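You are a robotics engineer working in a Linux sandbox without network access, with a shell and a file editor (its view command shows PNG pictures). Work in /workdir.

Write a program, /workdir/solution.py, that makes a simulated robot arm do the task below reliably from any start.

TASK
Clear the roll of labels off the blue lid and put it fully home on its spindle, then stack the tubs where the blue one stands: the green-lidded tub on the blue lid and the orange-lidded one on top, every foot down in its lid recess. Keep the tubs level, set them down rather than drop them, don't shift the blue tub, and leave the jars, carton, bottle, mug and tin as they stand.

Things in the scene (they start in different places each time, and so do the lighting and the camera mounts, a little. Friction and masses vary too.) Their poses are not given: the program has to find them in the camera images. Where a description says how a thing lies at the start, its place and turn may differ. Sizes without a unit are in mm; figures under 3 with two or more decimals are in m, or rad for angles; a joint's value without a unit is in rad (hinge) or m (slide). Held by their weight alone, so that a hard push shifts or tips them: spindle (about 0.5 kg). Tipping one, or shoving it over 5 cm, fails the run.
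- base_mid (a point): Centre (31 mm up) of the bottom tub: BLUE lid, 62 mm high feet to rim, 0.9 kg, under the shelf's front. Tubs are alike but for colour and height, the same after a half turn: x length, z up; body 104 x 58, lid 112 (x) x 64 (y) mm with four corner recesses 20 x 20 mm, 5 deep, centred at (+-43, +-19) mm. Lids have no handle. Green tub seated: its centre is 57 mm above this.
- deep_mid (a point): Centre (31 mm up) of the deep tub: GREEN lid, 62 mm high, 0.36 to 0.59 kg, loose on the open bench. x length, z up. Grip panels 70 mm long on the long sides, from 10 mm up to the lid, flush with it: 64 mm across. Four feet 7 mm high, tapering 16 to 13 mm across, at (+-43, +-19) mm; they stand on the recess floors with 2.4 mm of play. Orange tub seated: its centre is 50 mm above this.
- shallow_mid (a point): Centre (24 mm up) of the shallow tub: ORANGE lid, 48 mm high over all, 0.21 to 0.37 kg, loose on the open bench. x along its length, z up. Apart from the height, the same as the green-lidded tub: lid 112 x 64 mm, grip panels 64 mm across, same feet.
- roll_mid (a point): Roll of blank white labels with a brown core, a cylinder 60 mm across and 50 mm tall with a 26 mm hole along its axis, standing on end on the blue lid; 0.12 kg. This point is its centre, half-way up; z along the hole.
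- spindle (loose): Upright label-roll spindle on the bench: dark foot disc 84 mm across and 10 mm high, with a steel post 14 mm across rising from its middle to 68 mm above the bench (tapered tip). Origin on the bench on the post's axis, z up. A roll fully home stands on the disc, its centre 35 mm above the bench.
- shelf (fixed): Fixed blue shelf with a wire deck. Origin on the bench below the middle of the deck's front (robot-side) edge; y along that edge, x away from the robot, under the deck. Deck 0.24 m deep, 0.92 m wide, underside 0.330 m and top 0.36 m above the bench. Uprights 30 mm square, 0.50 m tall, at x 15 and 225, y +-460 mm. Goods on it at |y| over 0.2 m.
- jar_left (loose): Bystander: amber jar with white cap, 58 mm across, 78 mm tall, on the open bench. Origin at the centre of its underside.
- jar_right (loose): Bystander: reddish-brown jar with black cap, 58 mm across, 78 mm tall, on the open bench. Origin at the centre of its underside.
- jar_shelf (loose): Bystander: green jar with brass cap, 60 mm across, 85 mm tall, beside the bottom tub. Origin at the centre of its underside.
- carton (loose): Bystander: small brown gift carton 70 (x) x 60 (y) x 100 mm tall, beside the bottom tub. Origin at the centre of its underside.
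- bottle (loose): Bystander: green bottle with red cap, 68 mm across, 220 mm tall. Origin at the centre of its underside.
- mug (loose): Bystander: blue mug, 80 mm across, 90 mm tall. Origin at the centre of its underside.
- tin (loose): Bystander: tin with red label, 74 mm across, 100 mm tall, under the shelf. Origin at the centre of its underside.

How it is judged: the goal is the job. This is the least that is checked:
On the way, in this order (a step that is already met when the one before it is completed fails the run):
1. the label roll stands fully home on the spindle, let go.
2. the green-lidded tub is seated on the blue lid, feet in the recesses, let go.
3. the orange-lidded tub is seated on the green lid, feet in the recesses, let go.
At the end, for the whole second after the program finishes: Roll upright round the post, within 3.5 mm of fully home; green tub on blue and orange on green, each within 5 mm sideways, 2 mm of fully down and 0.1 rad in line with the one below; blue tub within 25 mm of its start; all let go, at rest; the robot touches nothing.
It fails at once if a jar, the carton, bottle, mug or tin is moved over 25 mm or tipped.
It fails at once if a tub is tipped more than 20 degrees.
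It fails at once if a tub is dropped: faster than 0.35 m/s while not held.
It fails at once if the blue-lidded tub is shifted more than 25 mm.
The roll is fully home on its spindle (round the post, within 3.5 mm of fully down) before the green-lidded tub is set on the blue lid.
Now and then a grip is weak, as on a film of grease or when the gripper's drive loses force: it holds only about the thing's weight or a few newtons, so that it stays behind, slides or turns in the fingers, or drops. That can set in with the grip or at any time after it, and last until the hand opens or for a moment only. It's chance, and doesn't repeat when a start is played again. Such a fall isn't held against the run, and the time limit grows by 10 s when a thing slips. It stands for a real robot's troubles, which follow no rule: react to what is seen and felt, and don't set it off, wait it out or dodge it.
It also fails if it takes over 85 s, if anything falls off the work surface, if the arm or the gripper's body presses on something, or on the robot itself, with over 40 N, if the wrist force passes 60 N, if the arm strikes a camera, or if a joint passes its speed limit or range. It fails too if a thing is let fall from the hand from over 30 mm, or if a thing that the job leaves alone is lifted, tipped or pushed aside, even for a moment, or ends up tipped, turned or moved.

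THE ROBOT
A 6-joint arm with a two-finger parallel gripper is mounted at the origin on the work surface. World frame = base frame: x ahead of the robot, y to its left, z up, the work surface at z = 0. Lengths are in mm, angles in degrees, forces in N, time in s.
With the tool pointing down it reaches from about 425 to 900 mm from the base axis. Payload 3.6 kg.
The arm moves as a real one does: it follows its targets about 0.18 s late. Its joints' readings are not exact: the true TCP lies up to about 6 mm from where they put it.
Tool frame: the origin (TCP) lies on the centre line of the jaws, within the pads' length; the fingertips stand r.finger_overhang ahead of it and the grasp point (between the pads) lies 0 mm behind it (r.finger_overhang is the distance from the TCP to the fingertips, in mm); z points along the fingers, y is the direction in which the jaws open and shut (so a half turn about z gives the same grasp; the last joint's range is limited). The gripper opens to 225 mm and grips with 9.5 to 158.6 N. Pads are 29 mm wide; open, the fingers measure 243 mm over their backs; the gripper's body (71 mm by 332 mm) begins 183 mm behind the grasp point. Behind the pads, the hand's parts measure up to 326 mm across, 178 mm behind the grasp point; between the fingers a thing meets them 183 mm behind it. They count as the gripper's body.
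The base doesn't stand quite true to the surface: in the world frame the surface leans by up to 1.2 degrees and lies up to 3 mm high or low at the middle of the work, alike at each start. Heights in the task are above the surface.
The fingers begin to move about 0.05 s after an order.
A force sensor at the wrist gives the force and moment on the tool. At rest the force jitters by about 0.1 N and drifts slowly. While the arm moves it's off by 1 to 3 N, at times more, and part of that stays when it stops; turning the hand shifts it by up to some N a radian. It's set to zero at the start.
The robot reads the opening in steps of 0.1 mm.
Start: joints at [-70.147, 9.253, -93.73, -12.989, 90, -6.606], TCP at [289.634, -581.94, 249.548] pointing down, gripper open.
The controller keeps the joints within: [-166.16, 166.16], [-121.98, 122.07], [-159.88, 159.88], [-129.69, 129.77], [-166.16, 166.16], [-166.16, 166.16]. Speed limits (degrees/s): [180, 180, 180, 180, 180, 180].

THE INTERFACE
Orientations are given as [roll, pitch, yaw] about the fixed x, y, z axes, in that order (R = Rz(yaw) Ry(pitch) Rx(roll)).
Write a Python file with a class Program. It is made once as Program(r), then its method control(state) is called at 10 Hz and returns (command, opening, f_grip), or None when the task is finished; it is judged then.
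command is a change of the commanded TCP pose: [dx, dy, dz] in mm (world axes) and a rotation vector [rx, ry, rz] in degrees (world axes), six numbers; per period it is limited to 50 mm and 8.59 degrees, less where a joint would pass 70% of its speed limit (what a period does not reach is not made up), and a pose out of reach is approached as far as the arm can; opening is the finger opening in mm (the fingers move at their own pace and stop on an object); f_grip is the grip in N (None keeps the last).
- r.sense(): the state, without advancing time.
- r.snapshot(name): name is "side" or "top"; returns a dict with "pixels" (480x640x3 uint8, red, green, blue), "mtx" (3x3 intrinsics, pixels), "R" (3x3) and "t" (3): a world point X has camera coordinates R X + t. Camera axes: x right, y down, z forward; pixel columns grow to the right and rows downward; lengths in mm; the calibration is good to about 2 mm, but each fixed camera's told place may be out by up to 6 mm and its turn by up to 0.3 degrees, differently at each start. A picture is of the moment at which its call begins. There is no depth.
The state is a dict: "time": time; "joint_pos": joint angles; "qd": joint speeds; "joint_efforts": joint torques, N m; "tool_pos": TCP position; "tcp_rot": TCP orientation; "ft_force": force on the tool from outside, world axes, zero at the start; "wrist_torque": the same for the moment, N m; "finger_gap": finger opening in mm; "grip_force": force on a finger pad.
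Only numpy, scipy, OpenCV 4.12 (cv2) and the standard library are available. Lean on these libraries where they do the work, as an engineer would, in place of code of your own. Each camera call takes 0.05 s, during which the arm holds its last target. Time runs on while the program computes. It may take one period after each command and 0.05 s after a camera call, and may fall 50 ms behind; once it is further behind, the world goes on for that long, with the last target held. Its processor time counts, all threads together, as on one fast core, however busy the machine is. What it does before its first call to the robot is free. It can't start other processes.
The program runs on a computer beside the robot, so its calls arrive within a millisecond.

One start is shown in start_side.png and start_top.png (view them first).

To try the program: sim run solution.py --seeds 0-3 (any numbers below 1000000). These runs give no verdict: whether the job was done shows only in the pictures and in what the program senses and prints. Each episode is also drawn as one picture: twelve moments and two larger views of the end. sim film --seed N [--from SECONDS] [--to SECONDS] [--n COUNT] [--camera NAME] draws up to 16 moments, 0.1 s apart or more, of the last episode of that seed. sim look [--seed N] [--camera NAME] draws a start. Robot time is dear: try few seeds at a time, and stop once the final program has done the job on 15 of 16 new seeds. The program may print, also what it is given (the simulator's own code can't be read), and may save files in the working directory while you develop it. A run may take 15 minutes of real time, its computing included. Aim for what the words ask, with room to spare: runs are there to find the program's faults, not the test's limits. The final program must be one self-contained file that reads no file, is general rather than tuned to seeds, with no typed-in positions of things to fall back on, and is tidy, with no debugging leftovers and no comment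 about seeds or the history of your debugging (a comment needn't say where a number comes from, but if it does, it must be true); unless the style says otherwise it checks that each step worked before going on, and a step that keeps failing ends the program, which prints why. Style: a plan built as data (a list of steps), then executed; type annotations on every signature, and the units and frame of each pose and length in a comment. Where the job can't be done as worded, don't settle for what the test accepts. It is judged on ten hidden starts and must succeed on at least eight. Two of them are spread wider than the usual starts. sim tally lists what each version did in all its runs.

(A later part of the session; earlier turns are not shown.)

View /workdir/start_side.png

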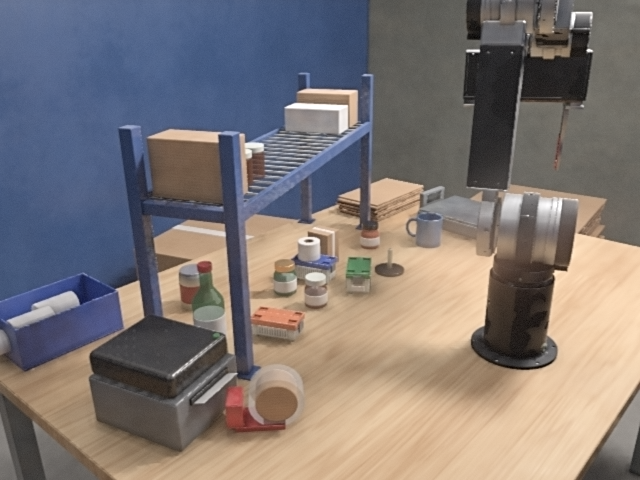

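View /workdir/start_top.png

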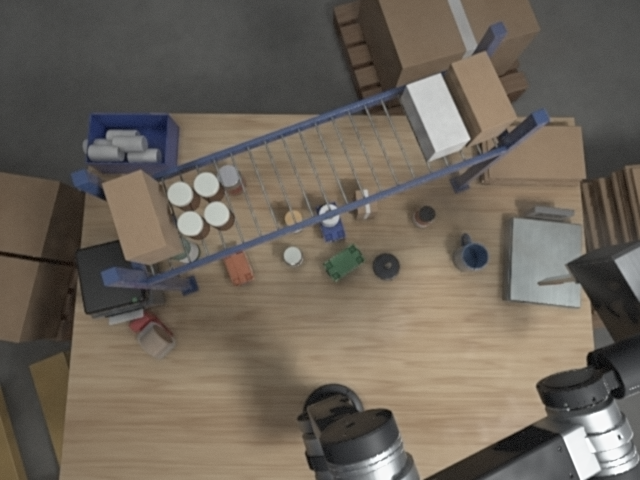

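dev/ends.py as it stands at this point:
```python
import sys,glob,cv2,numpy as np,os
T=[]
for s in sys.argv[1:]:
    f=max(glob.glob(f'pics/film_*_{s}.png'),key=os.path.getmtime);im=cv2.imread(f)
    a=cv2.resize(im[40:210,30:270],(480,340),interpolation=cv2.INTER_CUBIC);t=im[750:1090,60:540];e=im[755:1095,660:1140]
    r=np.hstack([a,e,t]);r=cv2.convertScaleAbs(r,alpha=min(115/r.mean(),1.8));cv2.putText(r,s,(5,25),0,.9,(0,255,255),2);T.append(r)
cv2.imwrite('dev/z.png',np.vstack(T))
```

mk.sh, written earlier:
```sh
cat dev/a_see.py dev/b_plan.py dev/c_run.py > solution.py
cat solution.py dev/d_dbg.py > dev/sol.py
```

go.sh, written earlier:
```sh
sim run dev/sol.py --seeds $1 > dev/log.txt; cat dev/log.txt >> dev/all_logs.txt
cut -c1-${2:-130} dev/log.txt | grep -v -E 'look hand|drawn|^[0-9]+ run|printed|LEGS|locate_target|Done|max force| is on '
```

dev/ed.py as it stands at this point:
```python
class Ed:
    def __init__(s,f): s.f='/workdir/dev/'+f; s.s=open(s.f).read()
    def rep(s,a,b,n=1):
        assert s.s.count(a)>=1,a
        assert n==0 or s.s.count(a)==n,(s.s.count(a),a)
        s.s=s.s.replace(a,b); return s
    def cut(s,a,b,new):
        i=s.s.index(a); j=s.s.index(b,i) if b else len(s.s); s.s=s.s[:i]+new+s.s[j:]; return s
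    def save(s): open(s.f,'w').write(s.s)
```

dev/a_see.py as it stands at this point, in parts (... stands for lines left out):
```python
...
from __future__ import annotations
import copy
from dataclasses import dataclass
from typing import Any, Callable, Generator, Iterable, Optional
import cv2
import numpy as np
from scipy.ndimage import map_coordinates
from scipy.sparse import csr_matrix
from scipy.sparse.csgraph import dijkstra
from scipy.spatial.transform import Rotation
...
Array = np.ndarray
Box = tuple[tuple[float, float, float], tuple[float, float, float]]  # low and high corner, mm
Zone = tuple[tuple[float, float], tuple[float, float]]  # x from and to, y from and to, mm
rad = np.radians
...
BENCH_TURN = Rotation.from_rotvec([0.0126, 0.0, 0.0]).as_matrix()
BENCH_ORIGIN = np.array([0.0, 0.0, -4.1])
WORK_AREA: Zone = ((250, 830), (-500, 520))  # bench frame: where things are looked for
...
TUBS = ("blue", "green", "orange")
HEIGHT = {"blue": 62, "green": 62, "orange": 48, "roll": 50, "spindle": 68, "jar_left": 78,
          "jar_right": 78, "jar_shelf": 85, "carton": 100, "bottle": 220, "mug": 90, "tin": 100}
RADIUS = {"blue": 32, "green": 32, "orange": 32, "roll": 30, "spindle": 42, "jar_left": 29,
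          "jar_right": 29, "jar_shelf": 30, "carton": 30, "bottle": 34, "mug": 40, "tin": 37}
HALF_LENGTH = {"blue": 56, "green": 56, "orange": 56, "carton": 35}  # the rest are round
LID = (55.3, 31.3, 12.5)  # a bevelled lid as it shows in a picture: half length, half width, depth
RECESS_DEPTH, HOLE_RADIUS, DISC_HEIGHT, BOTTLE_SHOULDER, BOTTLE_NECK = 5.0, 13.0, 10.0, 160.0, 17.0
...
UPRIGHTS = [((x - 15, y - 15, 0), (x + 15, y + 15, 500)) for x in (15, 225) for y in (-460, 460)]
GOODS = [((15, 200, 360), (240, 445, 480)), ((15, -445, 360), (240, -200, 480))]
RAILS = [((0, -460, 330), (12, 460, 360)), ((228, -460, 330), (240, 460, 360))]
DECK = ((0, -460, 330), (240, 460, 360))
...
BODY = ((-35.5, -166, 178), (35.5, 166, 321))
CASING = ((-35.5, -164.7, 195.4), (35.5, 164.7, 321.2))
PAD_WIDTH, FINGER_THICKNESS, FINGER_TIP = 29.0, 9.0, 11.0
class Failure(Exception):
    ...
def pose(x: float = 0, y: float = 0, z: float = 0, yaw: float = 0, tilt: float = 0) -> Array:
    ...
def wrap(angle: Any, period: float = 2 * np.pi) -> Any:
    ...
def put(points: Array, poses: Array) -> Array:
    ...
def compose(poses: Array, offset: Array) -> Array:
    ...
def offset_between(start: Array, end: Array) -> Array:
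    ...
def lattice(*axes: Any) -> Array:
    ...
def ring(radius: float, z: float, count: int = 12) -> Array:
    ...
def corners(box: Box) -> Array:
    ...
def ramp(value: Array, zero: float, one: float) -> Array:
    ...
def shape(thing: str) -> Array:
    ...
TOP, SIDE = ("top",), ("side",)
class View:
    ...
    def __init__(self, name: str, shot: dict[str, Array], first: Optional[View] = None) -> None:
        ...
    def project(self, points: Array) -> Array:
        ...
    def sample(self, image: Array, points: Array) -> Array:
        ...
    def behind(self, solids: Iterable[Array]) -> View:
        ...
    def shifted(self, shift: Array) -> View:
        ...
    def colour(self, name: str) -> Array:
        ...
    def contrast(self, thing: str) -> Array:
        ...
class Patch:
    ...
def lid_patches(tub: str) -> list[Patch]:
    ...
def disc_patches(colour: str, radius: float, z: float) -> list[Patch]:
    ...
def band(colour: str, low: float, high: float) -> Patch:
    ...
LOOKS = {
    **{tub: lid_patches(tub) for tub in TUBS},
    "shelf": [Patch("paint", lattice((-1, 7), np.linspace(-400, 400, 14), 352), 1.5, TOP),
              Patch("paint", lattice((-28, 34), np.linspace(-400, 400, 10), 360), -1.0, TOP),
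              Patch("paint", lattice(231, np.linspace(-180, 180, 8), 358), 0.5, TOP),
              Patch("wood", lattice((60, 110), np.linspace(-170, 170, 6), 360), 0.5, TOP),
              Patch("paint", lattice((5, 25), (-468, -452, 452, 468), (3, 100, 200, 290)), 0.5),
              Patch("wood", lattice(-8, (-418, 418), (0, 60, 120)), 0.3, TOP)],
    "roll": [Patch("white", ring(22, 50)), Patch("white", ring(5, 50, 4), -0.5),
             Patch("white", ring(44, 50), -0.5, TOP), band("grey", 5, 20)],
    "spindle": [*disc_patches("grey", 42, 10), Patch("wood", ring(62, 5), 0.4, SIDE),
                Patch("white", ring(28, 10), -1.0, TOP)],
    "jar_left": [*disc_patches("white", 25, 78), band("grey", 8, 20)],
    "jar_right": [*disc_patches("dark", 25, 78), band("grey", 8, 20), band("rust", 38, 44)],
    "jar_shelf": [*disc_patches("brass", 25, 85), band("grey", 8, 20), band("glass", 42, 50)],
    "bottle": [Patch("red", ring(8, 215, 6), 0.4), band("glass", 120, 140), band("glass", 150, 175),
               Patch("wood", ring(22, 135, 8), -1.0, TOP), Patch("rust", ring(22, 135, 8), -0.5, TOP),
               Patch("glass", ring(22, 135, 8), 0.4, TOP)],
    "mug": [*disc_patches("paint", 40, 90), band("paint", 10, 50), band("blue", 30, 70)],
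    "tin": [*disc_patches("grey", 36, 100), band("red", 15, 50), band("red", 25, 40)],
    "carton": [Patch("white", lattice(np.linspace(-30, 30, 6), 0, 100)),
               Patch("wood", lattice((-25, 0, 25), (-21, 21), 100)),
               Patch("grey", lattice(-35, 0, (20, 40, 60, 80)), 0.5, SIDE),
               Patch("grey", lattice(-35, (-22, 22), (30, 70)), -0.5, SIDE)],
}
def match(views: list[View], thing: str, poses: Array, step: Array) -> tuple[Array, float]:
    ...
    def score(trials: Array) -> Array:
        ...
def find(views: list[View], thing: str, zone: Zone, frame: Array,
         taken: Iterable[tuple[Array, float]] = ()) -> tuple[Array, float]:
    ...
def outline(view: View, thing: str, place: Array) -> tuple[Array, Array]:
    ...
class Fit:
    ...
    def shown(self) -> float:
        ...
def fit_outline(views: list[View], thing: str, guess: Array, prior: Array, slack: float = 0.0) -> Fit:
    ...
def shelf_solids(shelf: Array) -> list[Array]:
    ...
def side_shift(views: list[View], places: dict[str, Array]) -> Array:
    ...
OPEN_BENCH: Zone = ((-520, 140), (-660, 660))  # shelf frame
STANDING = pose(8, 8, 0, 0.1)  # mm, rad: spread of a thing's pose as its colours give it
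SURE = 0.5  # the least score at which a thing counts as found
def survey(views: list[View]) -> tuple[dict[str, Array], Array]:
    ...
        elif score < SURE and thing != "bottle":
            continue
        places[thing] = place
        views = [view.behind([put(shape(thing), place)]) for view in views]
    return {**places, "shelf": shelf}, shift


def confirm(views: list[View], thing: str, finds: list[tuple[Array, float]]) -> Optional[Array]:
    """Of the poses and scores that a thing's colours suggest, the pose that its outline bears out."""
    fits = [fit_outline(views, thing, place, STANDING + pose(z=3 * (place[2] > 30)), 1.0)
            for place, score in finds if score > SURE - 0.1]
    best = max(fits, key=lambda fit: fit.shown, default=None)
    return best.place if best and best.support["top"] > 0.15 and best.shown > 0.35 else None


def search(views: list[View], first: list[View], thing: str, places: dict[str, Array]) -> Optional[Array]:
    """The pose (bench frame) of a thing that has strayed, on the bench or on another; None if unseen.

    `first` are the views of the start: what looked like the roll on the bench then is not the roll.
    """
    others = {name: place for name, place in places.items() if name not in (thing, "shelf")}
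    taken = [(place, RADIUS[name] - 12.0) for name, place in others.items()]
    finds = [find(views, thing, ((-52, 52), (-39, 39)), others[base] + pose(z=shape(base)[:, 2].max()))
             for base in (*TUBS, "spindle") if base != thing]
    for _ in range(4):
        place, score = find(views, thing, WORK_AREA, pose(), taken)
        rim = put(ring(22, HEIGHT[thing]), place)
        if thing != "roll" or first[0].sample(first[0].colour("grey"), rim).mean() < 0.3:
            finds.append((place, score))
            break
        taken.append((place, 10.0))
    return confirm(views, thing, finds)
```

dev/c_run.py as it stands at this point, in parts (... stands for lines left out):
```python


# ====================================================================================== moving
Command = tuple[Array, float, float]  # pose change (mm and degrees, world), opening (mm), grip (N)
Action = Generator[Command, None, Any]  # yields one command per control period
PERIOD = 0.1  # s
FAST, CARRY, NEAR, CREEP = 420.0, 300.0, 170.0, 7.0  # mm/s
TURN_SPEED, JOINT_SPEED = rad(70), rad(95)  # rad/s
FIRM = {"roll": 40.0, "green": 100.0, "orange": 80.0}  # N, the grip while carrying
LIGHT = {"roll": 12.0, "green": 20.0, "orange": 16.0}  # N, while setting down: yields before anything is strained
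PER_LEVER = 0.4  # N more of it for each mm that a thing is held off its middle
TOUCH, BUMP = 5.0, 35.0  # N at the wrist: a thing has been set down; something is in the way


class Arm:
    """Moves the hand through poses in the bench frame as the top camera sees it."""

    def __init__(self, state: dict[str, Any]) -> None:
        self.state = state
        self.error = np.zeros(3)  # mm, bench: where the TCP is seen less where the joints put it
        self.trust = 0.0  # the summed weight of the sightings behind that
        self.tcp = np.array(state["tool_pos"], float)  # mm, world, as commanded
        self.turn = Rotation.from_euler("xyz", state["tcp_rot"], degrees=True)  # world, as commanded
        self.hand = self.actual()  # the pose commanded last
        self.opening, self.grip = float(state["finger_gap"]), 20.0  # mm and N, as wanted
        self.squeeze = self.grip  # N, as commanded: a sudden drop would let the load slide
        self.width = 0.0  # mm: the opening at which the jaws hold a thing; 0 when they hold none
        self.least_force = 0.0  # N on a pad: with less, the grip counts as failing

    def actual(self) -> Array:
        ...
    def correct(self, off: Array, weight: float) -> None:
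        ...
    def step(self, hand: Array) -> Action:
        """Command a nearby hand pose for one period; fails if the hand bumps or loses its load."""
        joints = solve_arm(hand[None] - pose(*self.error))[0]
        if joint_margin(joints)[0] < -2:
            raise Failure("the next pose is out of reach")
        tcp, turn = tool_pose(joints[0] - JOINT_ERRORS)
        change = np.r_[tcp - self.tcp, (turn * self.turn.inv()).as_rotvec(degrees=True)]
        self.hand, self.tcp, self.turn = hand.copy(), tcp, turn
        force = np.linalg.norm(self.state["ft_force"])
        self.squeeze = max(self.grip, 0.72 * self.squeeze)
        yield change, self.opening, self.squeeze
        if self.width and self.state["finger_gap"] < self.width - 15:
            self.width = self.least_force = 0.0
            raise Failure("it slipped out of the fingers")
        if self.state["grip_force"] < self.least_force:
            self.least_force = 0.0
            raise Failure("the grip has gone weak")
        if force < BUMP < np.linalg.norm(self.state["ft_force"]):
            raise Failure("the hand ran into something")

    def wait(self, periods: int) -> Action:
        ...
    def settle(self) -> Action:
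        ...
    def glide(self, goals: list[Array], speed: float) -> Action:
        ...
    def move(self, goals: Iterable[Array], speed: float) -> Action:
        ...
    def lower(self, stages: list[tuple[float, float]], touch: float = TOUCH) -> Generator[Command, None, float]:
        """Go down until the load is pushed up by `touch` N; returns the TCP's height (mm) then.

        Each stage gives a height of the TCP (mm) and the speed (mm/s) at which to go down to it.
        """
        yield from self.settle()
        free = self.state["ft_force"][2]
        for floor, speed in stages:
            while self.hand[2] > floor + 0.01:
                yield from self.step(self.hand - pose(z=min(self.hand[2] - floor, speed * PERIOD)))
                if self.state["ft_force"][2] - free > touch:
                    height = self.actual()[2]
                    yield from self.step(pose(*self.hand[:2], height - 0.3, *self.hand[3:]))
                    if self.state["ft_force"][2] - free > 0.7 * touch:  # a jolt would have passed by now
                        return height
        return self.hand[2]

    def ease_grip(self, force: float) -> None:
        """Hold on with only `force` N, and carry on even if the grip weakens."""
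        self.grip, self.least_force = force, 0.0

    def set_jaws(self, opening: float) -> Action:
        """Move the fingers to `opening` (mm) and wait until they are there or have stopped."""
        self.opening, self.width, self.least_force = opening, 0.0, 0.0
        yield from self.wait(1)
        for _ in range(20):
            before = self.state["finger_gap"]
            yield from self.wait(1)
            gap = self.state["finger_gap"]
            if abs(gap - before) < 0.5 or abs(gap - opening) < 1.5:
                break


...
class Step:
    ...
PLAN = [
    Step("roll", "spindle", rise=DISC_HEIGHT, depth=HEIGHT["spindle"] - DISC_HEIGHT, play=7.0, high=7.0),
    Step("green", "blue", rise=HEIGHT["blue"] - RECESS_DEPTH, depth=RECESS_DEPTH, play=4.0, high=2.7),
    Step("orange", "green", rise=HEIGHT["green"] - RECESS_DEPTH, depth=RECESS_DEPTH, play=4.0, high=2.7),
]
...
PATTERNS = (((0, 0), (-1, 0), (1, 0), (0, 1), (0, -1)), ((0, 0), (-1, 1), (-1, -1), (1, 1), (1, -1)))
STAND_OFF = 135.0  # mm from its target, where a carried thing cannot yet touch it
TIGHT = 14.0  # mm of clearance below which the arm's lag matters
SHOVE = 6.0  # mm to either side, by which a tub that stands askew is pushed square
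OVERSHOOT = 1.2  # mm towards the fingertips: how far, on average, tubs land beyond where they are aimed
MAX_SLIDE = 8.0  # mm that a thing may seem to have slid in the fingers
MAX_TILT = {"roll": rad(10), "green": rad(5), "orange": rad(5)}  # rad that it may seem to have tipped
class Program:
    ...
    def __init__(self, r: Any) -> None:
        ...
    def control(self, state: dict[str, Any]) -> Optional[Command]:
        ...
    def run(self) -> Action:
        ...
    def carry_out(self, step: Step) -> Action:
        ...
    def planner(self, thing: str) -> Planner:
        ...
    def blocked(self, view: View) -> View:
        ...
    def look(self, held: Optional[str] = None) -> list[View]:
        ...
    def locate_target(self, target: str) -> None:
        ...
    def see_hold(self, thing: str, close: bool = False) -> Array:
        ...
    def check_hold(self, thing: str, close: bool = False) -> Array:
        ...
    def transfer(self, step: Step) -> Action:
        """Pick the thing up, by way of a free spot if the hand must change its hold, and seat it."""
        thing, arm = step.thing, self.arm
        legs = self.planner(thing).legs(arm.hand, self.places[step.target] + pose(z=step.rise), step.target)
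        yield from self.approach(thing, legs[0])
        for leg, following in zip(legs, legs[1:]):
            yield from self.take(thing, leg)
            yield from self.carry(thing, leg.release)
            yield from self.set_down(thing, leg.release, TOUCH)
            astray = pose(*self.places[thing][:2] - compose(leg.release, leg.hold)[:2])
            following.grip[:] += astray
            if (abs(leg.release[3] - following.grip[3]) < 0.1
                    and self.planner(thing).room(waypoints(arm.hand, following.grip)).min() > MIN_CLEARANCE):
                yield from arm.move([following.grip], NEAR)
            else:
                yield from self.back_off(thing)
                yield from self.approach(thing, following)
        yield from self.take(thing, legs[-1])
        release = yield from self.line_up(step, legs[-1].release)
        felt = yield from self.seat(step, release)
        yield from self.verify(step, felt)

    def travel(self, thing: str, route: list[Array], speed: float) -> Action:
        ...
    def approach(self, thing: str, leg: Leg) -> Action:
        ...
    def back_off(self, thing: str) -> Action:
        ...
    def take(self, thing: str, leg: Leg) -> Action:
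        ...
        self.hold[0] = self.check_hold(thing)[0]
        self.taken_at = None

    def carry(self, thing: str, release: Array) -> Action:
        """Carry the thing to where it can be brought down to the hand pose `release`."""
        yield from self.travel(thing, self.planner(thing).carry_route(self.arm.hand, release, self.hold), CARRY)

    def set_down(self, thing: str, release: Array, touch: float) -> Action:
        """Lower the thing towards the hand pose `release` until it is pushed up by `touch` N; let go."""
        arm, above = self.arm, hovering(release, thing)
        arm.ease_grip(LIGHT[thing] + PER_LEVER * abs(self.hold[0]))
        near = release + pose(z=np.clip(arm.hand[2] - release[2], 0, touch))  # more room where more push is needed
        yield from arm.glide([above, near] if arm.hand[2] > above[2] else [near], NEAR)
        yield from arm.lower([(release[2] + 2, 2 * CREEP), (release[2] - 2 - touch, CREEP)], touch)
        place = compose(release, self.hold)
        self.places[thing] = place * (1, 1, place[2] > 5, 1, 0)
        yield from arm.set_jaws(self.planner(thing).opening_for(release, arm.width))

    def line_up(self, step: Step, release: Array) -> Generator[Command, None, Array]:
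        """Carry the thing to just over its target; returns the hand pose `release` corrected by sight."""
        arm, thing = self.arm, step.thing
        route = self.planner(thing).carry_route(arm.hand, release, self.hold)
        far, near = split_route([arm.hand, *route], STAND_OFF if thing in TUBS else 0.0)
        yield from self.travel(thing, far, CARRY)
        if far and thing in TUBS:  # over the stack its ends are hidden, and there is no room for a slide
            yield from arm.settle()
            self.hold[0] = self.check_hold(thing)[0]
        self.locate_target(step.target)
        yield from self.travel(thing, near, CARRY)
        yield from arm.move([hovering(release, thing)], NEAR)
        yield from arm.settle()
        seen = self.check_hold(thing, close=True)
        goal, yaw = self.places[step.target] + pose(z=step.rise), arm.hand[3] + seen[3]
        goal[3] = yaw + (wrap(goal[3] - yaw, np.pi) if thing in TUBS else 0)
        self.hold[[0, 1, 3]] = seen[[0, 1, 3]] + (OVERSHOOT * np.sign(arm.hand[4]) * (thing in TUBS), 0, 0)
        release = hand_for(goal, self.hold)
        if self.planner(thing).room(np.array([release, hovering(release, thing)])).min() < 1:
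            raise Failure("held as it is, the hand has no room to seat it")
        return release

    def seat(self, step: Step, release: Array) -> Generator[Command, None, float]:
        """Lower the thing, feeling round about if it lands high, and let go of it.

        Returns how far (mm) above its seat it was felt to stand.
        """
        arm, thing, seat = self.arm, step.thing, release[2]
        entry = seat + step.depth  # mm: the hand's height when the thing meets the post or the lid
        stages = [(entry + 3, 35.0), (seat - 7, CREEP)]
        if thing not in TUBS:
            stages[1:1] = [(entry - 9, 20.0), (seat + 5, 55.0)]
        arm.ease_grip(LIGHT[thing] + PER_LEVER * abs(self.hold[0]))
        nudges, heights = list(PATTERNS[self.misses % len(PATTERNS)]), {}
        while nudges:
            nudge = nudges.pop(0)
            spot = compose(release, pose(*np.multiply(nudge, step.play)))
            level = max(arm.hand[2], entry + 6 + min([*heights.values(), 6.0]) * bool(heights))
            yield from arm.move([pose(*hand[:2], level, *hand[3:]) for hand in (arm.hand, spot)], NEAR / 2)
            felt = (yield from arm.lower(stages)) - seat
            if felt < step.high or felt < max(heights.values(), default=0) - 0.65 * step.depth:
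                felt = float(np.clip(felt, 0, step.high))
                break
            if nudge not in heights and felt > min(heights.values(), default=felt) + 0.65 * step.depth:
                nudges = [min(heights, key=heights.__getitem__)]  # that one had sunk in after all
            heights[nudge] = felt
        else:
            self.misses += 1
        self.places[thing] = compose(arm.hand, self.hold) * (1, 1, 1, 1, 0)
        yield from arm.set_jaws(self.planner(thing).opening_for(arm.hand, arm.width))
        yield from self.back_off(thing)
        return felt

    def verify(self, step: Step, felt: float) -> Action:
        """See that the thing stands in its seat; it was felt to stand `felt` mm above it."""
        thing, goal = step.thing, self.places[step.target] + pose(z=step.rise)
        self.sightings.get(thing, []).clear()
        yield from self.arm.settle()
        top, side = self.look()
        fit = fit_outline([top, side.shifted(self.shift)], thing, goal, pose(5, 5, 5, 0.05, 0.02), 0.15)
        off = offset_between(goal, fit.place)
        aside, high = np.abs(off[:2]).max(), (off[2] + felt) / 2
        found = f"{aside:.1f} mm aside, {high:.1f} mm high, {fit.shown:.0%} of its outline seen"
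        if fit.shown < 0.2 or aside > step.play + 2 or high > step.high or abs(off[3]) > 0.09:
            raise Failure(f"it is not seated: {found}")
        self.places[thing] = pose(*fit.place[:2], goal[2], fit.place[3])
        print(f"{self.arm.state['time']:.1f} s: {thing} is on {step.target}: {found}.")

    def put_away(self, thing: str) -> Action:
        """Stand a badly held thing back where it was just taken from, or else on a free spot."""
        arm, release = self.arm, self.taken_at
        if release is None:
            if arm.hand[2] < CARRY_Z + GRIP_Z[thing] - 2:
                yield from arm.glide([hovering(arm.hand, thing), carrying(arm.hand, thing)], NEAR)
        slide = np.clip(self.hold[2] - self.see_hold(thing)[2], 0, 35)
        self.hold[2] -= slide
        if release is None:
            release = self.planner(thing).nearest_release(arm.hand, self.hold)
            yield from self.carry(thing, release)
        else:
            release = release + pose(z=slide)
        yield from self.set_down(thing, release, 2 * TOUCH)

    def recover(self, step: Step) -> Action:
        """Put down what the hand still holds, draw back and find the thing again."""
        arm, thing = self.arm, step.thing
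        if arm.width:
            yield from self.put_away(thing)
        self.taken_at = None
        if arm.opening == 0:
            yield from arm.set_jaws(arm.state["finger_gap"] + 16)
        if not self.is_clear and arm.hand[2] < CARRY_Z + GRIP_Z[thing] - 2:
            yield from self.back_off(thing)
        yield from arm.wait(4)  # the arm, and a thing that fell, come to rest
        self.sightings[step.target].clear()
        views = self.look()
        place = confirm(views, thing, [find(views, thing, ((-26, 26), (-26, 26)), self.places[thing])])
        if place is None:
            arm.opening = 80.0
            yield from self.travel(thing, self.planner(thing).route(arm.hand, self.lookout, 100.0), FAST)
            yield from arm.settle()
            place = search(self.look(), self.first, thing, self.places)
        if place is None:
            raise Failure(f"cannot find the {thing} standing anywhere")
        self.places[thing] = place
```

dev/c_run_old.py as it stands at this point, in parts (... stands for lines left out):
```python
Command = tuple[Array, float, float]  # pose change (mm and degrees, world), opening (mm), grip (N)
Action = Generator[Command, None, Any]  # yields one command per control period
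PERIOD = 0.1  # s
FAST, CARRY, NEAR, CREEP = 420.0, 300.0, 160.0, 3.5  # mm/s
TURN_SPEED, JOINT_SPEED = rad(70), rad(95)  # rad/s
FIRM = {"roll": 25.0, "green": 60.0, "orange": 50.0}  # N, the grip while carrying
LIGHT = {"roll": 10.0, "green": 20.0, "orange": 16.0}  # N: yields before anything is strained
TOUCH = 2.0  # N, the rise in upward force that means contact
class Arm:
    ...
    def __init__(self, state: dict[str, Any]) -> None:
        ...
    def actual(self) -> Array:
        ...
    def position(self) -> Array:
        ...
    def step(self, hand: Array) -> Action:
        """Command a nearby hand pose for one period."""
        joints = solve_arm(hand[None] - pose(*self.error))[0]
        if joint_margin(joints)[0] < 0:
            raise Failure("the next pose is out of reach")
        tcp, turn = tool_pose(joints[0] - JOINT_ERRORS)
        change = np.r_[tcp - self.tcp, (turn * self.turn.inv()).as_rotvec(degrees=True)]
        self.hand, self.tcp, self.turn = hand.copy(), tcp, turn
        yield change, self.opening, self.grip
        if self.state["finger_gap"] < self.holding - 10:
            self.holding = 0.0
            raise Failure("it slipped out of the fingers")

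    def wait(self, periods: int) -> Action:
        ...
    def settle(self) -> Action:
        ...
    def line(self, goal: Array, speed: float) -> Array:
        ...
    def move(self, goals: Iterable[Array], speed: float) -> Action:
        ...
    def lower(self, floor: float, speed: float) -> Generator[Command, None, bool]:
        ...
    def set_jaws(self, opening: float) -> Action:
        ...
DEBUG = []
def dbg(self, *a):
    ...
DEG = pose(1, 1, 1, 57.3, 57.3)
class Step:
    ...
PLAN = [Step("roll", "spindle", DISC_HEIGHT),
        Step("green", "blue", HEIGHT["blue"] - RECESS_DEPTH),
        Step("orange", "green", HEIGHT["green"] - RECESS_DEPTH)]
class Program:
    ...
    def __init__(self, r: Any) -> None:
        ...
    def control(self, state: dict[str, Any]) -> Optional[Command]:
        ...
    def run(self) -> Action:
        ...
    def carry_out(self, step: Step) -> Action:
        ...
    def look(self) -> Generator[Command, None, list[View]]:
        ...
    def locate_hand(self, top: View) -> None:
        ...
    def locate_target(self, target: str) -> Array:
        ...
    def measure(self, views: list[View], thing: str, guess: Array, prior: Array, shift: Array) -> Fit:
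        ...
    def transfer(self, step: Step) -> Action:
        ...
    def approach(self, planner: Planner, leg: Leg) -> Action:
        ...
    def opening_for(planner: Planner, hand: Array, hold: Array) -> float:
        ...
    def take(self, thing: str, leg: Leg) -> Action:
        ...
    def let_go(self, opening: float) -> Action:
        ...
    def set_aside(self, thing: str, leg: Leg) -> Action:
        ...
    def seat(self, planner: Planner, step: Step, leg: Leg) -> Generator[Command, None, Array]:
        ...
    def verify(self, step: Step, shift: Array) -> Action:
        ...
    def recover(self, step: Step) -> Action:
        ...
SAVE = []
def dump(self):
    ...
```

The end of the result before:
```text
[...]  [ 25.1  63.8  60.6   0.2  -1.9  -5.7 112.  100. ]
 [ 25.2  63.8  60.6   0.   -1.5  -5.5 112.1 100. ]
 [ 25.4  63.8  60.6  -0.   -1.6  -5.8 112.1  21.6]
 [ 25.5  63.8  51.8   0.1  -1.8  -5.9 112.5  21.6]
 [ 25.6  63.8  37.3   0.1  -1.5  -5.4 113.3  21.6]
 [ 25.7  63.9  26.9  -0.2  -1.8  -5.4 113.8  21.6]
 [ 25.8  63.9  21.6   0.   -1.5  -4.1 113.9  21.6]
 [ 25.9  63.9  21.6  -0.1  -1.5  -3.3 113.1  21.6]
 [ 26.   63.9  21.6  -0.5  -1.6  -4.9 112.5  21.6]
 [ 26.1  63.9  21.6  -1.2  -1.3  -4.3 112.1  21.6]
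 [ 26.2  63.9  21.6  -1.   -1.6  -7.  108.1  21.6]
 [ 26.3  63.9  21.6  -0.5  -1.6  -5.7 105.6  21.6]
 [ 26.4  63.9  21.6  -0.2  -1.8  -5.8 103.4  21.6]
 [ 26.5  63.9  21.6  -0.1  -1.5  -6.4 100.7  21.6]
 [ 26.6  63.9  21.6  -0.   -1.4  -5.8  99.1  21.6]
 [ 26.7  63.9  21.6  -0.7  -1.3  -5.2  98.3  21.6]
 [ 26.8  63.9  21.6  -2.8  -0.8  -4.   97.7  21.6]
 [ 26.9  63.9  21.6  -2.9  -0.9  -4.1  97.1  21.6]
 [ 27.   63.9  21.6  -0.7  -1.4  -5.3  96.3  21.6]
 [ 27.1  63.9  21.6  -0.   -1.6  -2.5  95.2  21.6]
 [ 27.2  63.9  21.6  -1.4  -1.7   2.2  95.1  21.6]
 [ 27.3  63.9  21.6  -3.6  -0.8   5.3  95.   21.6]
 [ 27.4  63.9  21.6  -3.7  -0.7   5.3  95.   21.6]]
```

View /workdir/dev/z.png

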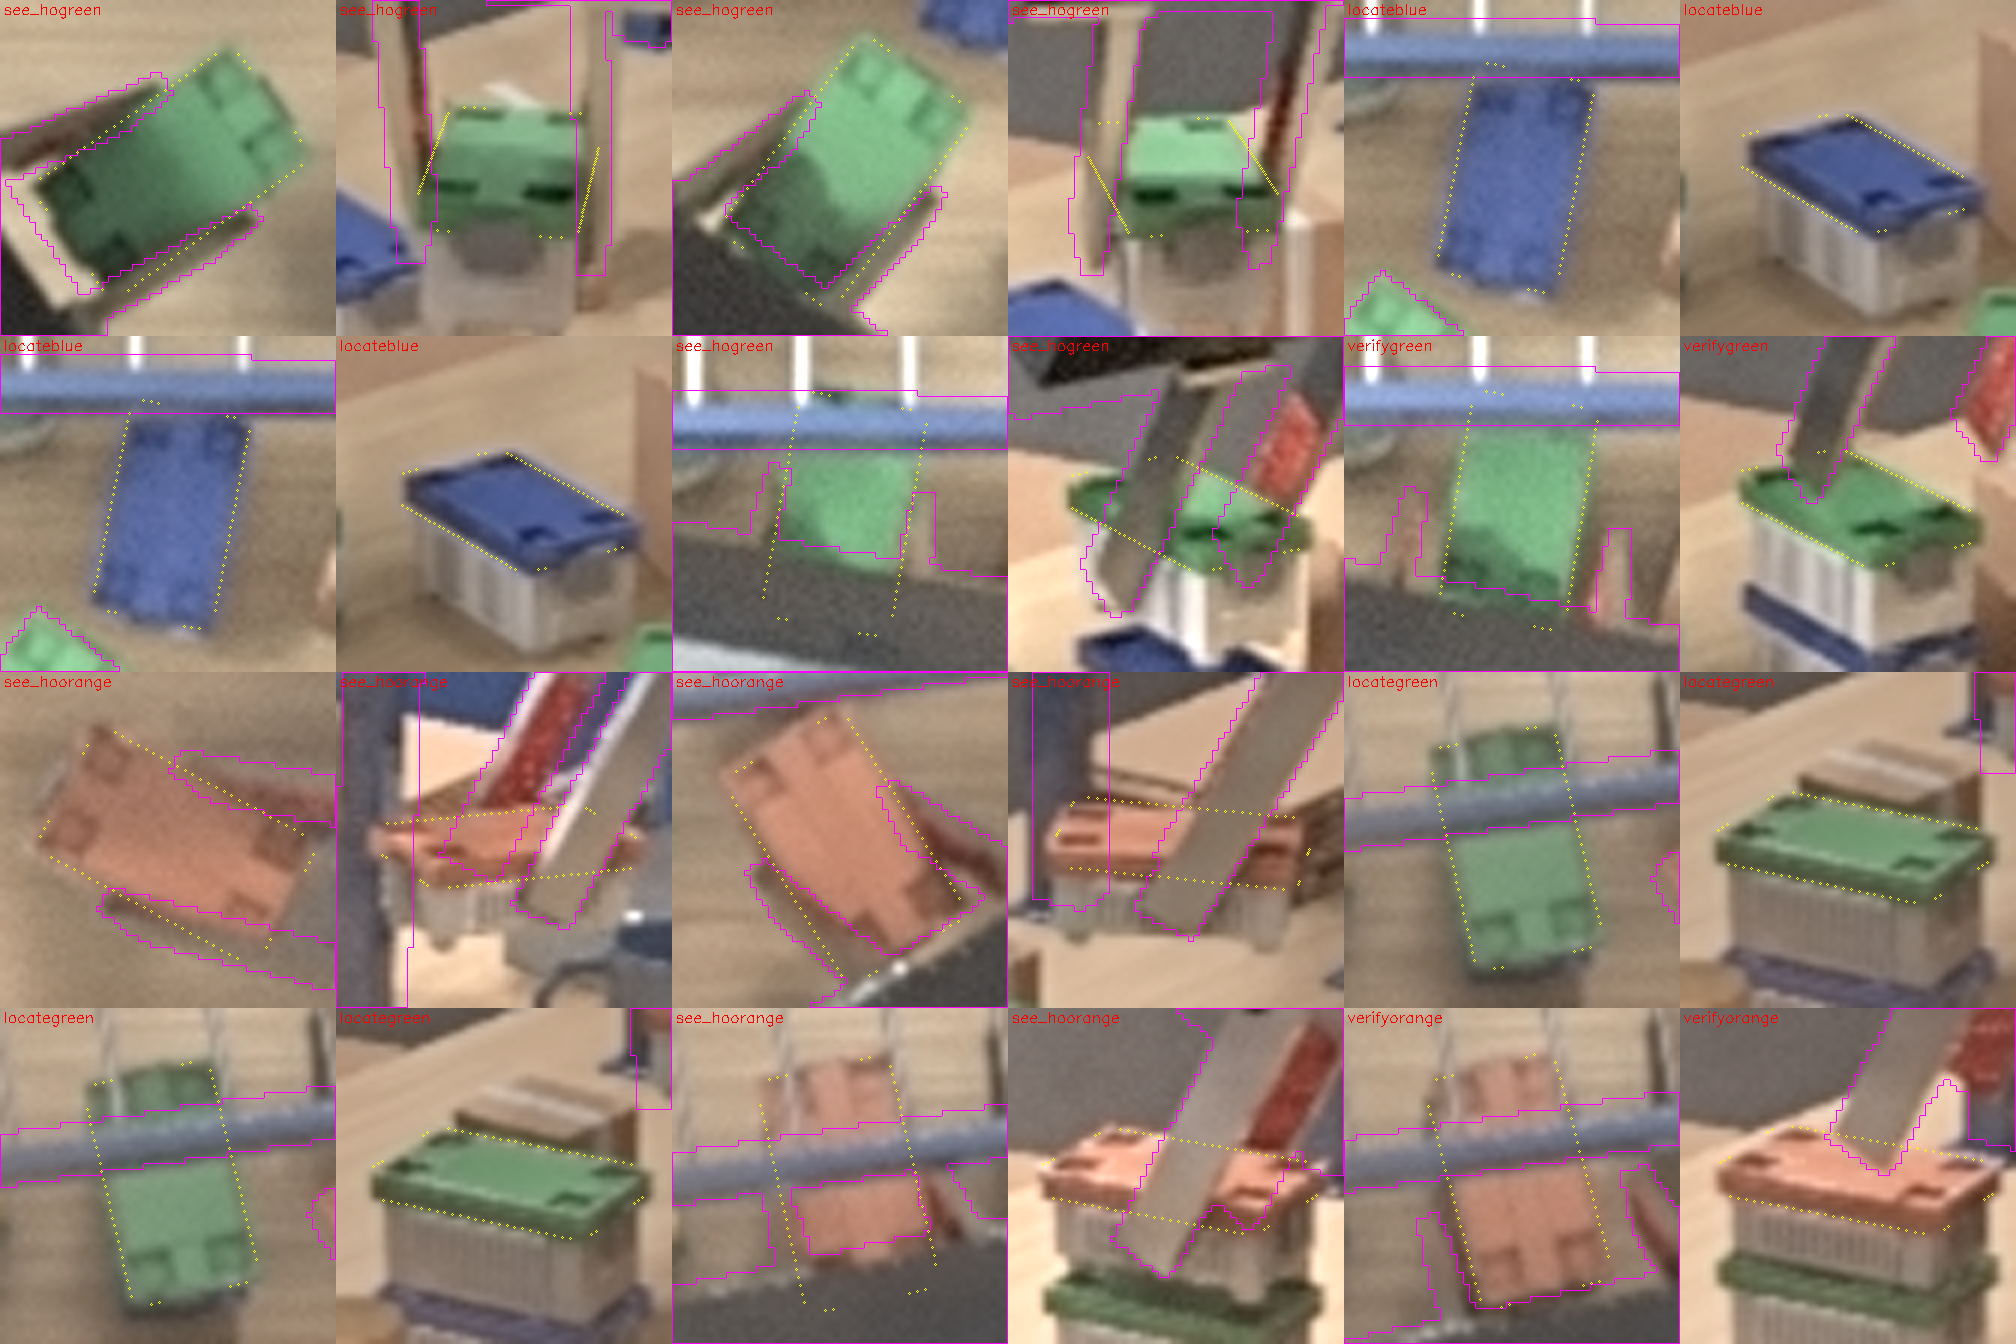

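```bash
cd /workdir; python3 - <<'E'
import sys; sys.path.insert(0,'/workdir/dev')
from ed import Ed
e=Ed('a_see.py')
e.cut("def confirm(","def search(",'''def confirm(views: list[View], thing: str, finds: list[tuple[Array, float]]) -> Optional[Array]:
    """Of the poses and scores that a thing's colours suggest, the pose that its outline bears out."""
    fits = [(fit_outline(views, thing, place, STANDING, 1.0), score) for place, score in finds if score > SURE - 0.1]
    if not fits:
        return None
    best = max(fits, key=lambda pair: pair[0].shown + 0.15 * pair[1])[0]
    return best.place if best.support["top"] > 0.15 and best.shown > 0.35 else None


''')
e.save()
e=Ed('c_run.py')
e.cut("LIGHT = {","TOUCH, BUMP",'LIGHT = {"roll": 12.0, "green": 24.0, "orange": 20.0}  # N: lets a thing right itself when pressed down\n')
e.rep("""        self.opening, self.grip = float(state["finger_gap"]), 20.0  # mm and N, as wanted
        self.squeeze = self.grip  # N, as commanded: a sudden drop would let the load slide
""","""        self.opening, self.grip = float(state["finger_gap"]), 20.0  # mm and N, as commanded
""")
e.rep("        self.squeeze = max(self.grip, 0.72 * self.squeeze)\n        yield change, self.opening, self.squeeze\n","        yield change, self.opening, self.grip\n")
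e.cut("    def ease_grip(","    def set_jaws(","")
e.rep("""        yield from self.settle()
        free = ""","""        self.least_force = 0.0  # this near the end, going on is the best answer to a weak grip
        yield from self.settle()
        free = """)
e.cut("    def set_down(","    def line_up(",'''    def set_down(self, thing: str, release: Array, crooked: bool = False) -> Action:
        """Lower the thing towards the hand pose `release` until it stands, and let go of it.

        One that may hang `crooked` is held lightly for the last stretch and pressed down harder.
        """
        arm, above = self.arm, hovering(release, thing)
        near = release + pose(z=np.clip(arm.hand[2] - release[2], 0, 24 if crooked else 14))
        yield from arm.glide([above, near] if arm.hand[2] > above[2] else [near], NEAR)
        if crooked:
            arm.grip = LIGHT[thing]
        yield from arm.lower([(release[2] + 3, FEEL), (release[2] - 8, CREEP)], 2 * TOUCH if crooked else TOUCH)
        self.places[thing] = compose(release, self.hold) * (1, 1, 1, 1, 0)
        yield from arm.set_jaws(self.planner(thing).opening_for(release, arm.width))

''')
e.rep("self.set_down(thing, leg.release, TOUCH)","self.set_down(thing, leg.release)").rep("self.set_down(thing, release, 2 * TOUCH)","self.set_down(thing, release, crooked=True)")
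e.rep("FAST, CARRY, NEAR, CREEP = 420.0, 300.0, 170.0, 7.0","FAST, CARRY, NEAR, FEEL, CREEP = 420.0, 300.0, 170.0, 20.0, 7.0")
e.rep("""        stages = [(entry + 3, 35.0), (seat - 7, CREEP)]
        if thing not in TUBS:
            stages[1:1] = [(entry - 9, 20.0), (seat + 5, 55.0)]
        arm.ease_grip(LIGHT[thing] + PER_LEVER * abs(self.hold[0]))
""","""        stages = [(entry + 2, FEEL), (seat - 7, CREEP)]
        if thing not in TUBS:  # once it is round the post it can go faster, held so lightly that it would yield
            stages = [(entry - 9, FEEL), (seat + 5, 55.0), (seat - 7, CREEP)]
            arm.grip, arm.least_force = LIGHT[thing], 0.0
""")
e.rep("""        self.places[thing] = compose(arm.hand, self.hold) * (1, 1, 1, 1, 0)
""","""        place = compose(arm.hand, self.hold)
        if thing in TUBS:  # until it is seen to be seated, it is taken to stand on the lid
            place[2] = self.places[step.target][2] + HEIGHT[step.target]
        self.places[thing] = place * (1, 1, 1, 1, 0)
""")
e.rep("""        if fit.shown < 0.2 or aside > step.play + 2 or high""","""        astray = np.any(np.abs(off[:2]) > step.play + 2 + 1.5 * fit.sigma[:2])
        if fit.shown < 0.2 or astray or high""")
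e.rep("""        views = self.look()
        place = confirm(views, thing, [find(views, thing, ((-26, 26), (-26, 26)), self.places[thing])])
""","""        views, last = self.look(), self.places[thing]
        place = confirm(views, thing, [(last, 1.0), find(views, thing, ((-26, 26), (-26, 26)), last)])
""")
e.save()
E
sh dev/mk.sh; sh dev/go.sh 26,27,28,48,49 | grep -v see_hold; python3 dev/ends.py 26 27 28 48 49
```

View /workdir/dev/z.png

```text
seed 26: ran (58.93 s, 1.82 s of it while the program computed)
  peaks (forces smoothed over 0.04 s; joint_speed as a share of its limit): {'wrist_N': 9.84, 'joint_speed': 0.51}
    12.1   lower: above floor 7.1 dF [-3.1 -1.1 10.8] z [ 0.3  0.4  0.3  0.2  7.2 10.8]
    14.0   verify roll [ 0.8  0.8  1.5 -0.2  0.2] [1.0, 0.87] sig [0.4 0.3 0.5 2.8 0.6] sh [-0. -0.] 
    24.4   lower: above floor 8.1 dF [-3.6  0.2 15.4] z [ 1.1  1.   1.2  1.1  8.8 15.4]
         xrival [ 4.9 -0.1 -0.1  0.1  0.2] 0.38
    34.8   lower: above floor 7.6 dF [-3.8  0.8 13.3] z [ 0.3  0.2  0.5  3.8 10.2 13.3]
    36.2   verify green [ 1.5 -0.2 -4.1 -0.7 -0.2] [0.57, 0.63] sig [2.  0.4 0.7 0.9 0.6] sh [-0.  0.] 
         xrival [ 3.8  1.8 -0.7  0.1 -0.8] 0.32
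    53.2   lower: above floor 11.9 dF [-4.5 -0.4  9.9] z [-0.6 -0.4 -0.5  3.6  8.1  9.9]
    56.1   lower: above floor 7.5 dF [-3.3 -0.2  9.3] z [-0.   0.5  0.   2.6  7.1  9.3]
    57.6   verify orange [ 0.7 -0.4 -0.8  1.4 -0.4] [0.52, 0.77] sig [0.9 0.5 0.6 0.9 0.6] sh [-0.  0.] 
    /workdir/data/run_6360_20.pkl
seed 27: ran (58.5 s, 1.6 s of it while the program computed)
  peaks (forces smoothed over 0.04 s; joint_speed as a share of its limit): {'wrist_N': 15.41, 'joint_speed': 0.47}
    12.1   lower: above floor 7.1 dF [-2.7 -1.6  9.1] z [ 0.1 -0.1 -0.1 -0.2  6.3  9.1]
    14.0   verify roll [ 0.8 -1.1  0.7  0.1 -0.2] [0.82, 0.56] sig [0.7 0.3 0.6 2.9 0.8] sh [ 0. -0.] 
    23.7   lower: above floor 8.5 dF [-2.9  2.3 13.9] z [ 1.3  1.2  1.5  2.2 10.5 13.9]
         xrival [14.1 -0.6  1.6  0.1 -1. ] 0.27
    34.4   lower: above floor 7.0 dF [-5.3 -0.1 11.6] z [ 0.1 -0.   0.1  3.4  8.7 11.6]
    35.9   verify green [ 0.7 -1.2 -1.2  0.8 -0.4] [0.63, 0.73] sig [2.  0.3 0.7 0.7 0.6] sh [-0.  0.] 
    45.3   lower: above floor 8.2 dF [-3.8  1.7 18.4] z [ 1.7  1.7  1.6  1.8 12.4 18.4]
    55.7   lower: above floor 8.4 dF [-2.2 -0.1 10.1] z [ 0.   0.6  0.4  3.6  8.5 10.1]
    57.1   verify orange [ 0.1 -0.4 -0.4 -0.2 -0.2] [0.68, 0.5] sig [0.9 0.4 0.6 0.7 0.6] sh [-0. -0.] 
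    /workdir/data/run_6512_25.pkl
seed 28: ran (60.04 s, 1.74 s of it while the program computed)
  peaks (forces smoothed over 0.04 s; joint_speed as a share of its limit): {'wrist_N': 22.13, 'joint_speed': 0.52}
    11.9   lower: above floor 6.9 dF [-3.6 -1.6 10.9] z [ 0.   0.4  0.1 -0.2  6.9 10.9]
    13.9   verify roll [ 1.  -0.  -1.3  0.2  0.4] [0.93, 0.51] sig [0.6 0.3 0.6 2.8 0.7] sh [0. 0.] 
    22.6   lower: above floor 14.5 dF [-4.   3.3 18.6] z [ 2.1  1.9  1.8  1.8 12.2 18.6]
    31.6   lower: above floor 10.3 dF [-3.5 -0.9 10.4] z [-1.3 -1.4 -1.2  1.5  6.2 10.4]
    33.3   lower: above floor 15.1 dF [-3.7 -1.3 13.2] z [ 0.9  0.1 -0.4  2.2 10.5 13.2]
    35.7   lower: above floor 10.3 dF [-4.  1. 10.] z [ 0.2  0.2  0.3 -0.   6.3 10. ]
    37.2   verify green [ 2.8 -1.  -2.3 -0.3 -0.3] [0.53, 0.7] sig [1.7 0.4 0.6 0.9 0.6] sh [-0.  0.] 
    47.0   lower: above floor 8.5 dF [-5.3  3.5 25.3] z [ 1.5  1.8  1.8  4.2 21.6 25.3]
    57.2   lower: above floor 8.6 dF [-3.2  0.6  8.8] z [0.2 0.7 0.9 0.5 5.8 8.8]
    58.6   verify orange [-3.3  0.1 -0.2 -0.6 -0.2] [0.53, 0.6] sig [1.1 0.4 0.6 0.9 0.6] sh [-0. -0.] 
    /workdir/data/run_6466_15.pkl
seed 48: stopped at 105.01 s: out of time (105.01 s, 2.33 s of it while the program computed)
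  peaks (forces smoothed over 0.04 s; joint_speed as a share of its limit): {'wrist_N': 49.36, 'joint_speed': 0.53}
    11.5 s: roll on spindle, try 1: the hand ran into something.
    17.1   lower: above floor 6.0 dF [-8.9  0.1 24. ] z [ 1.   1.2  1.2  2.4 25.7 24. ]
    18.9   confirm roll [-2.7 -1.3 -0.  -0.  -0. ] [0.92, 0.79] sig [0.5 0.3 0.  5.1 0. ] sh [0.6 0.1] [351.7 -72.4  -0.  100.   -
    18.9   confirm roll [-0.8  0.8 -0.   0.2 -0. ] [0.9, 0.79] sig [0.5 0.3 0.  5.1 0. ] sh [0.5 0.2] [351.7 -72.6  -0.  100.2  -0
    28.9   lower: above floor 10.9 dF [-4.9  0.4 13.2] z [-1.4 -1.  -0.5 -0.4  9.3 13.2]
    30.8   verify roll [ 1.  -2.3  0.9  0.5  0. ] [0.93, 0.79] sig [0.6 0.3 0.6 2.8 0.7] sh [-0. -0.] 
    40.0   lower: above floor 8.8 dF [-3.1  2.3 14.1] z [ 2.   2.   1.9  1.7  8.4 14.1]
    53.1   lower: above floor 13.3 dF [-4.7 -0.1 13.7] z [-0.1 -0.4 -0.4  3.7 11.4 13.7]
    55.5   lower: above floor 13.3 dF [-4.3 -0.7 13.9] z [-0.7 -0.2  0.   4.4 11.8 13.9]
    58.0   lower: above floor 13.3 dF [-4.8 -0.4 12.6] z [-0.9 -0.6 -0.4  3.   9.6 12.6]
    60.9   lower: above floor 8.4 dF [-4.7  2.6 11. ] z [ 0.3  0.4  1.1  1.4  6.3 11. ]
    62.4   verify green [ 2.8 -1.8 -0.6 -0.9 -0.3] [0.35, 0.75] sig [1.2 0.5 0.6 1.1 0.6] sh [-0.  0.] 
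    71.7   lower: above floor 8.6 dF [-4.9 -4.5 23.3] z [ 2.   2.2  2.1  4.1 19.2 23.3]
    80.4   lower: above floor 11.9 dF [-1.6  0.2  7.4] z [-0.3 -0.5 -0.5  4.1  7.9  7.4]
    83.1   lower: above floor 10.8 dF [-2.1  0.1  7.9] z [-0.4 -0.6 -0.2  0.8  6.5  7.9]
    /workdir/data/run_5320_40.pkl
    /workdir/data/run_5320_40.pkl
    85.8   lower: above floor 10.1 dF [-1.9 -0.2  7.6] z [-0.5 -0.3 -0.3  0.2  6.   7.6]
    88.7   lower: above floor 9.0 dF [-1.1  0.3  7.4] z [-0.3 -0.4 -0.3  4.1  7.6  7.4]
    90.2   verify orange [ 3.1 -2.   4.8 -0.   0.2] [0.35, 0.82] sig [1.2 0.7 0.6 1.1 0.5] sh [-0. -0.] 
    90.2 s: orange on green, try 1: it is not seated: 3.1 mm aside, 3.4 mm high, 58% of its outline seen.
    90.7   confirm orange [ 1.2 -6.6 -0.   0.3  0. ] [0.32, 0.82] sig [1.1 0.6 0.  1.  0. ] sh [-0.3  0.1] [555.9  98.8 119.    9.
    90.7   confirm orange [-1.6 -5.2 -0.  -1.7  0. ] [0.25, 0.75] sig [1.2 0.8 0.  1.3 0. ] sh [-0.1 -0. ] [555.3  99.8 119.   11.
    96.6   lower: above floor 12.2 dF [-2.8  0.8  9.7] z [0.2 0.1 0.1 0.3 6.6 9.7]
    99.1   lower: above floor 12.2 dF [-3.  -0.   9.1] z [-0.4 -0.1  0.  -0.1  6.5  9.1]
    101.5   lower: above floor 12.2 dF [-3.1  0.1  9. ] z [-0.7 -0.6 -0.6 -0.5  5.8  9. ]
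    104.7   lower: above floor 7.3 dF [-5.1  2.5 11.4] z [ 0.5  0.6  0.8  1.1  9.  11.4]
seed 49: ran (57.5 s, 1.5 s of it while the program computed)
  peaks (forces smoothed over 0.04 s; joint_speed as a share of its limit): {'wrist_N': 28.47, 'joint_speed': 0.51}
    11.9   lower: above floor 7.2 dF [-3.3 -2.1 10. ] z [-0.   0.1 -0.  -0.2  6.8 10. ]
    13.6   verify roll [1.6 0.8 1.2 0.3 0.2] [0.79, 0.46] sig [0.7 0.4 0.6 2.8 0.8] sh [0.1 0. ] 
    23.3   lower: above floor 8.8 dF [-2.5  2.6 12.8] z [ 0.9  1.3  1.3  1.4  6.7 12.8]
    33.3   lower: above floor 7.0 dF [-3.5  1.5  9.8] z [-0.5 -0.4 -0.3 -0.5  5.1  9.8]
    34.9   verify green [ 2.2 -1.5 -1.5 -0.1 -0.6] [0.5, 0.72] sig [1.  0.6 0.7 1.  0.6] sh [0. 0.] 
    45.1   lower: above floor 8.1 dF [-9.1 -1.5 31.2] z [ 1.1  1.2  1.3  1.4 17.2 31.2]
    54.7   lower: above floor 8.1 dF [-5.9  0.6 10.6] z [-0.  -0.1 -0.1  1.9  7.  10.6]
    56.1   verify orange [ 0.  -1.2  0.1 -0.4 -0.2] [0.53, 0.72] sig [1.  0.4 0.6 0.9 0.6] sh [-0. -0.] 
    /workdir/data/run_5680_30.pkl
```

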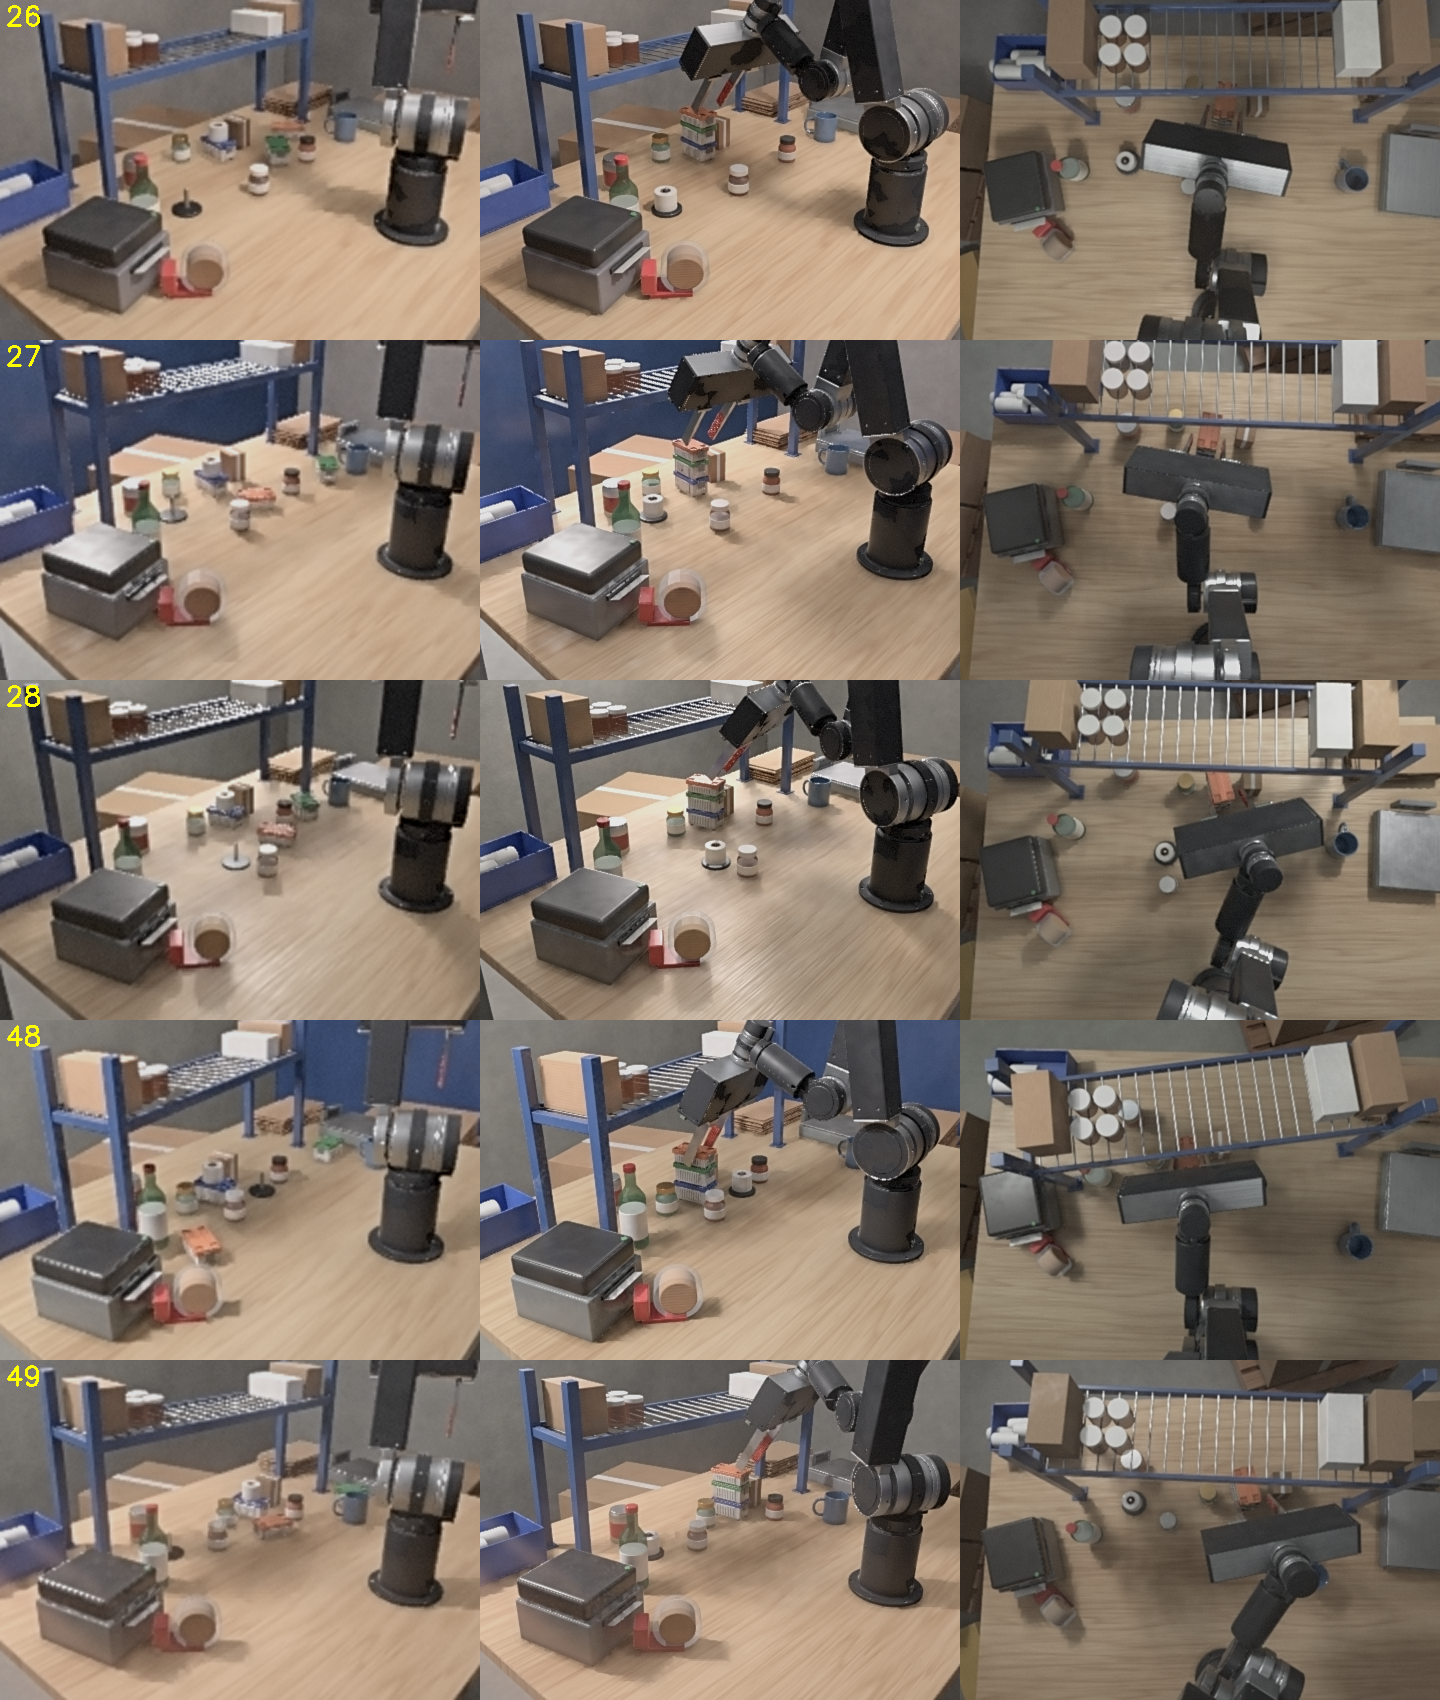

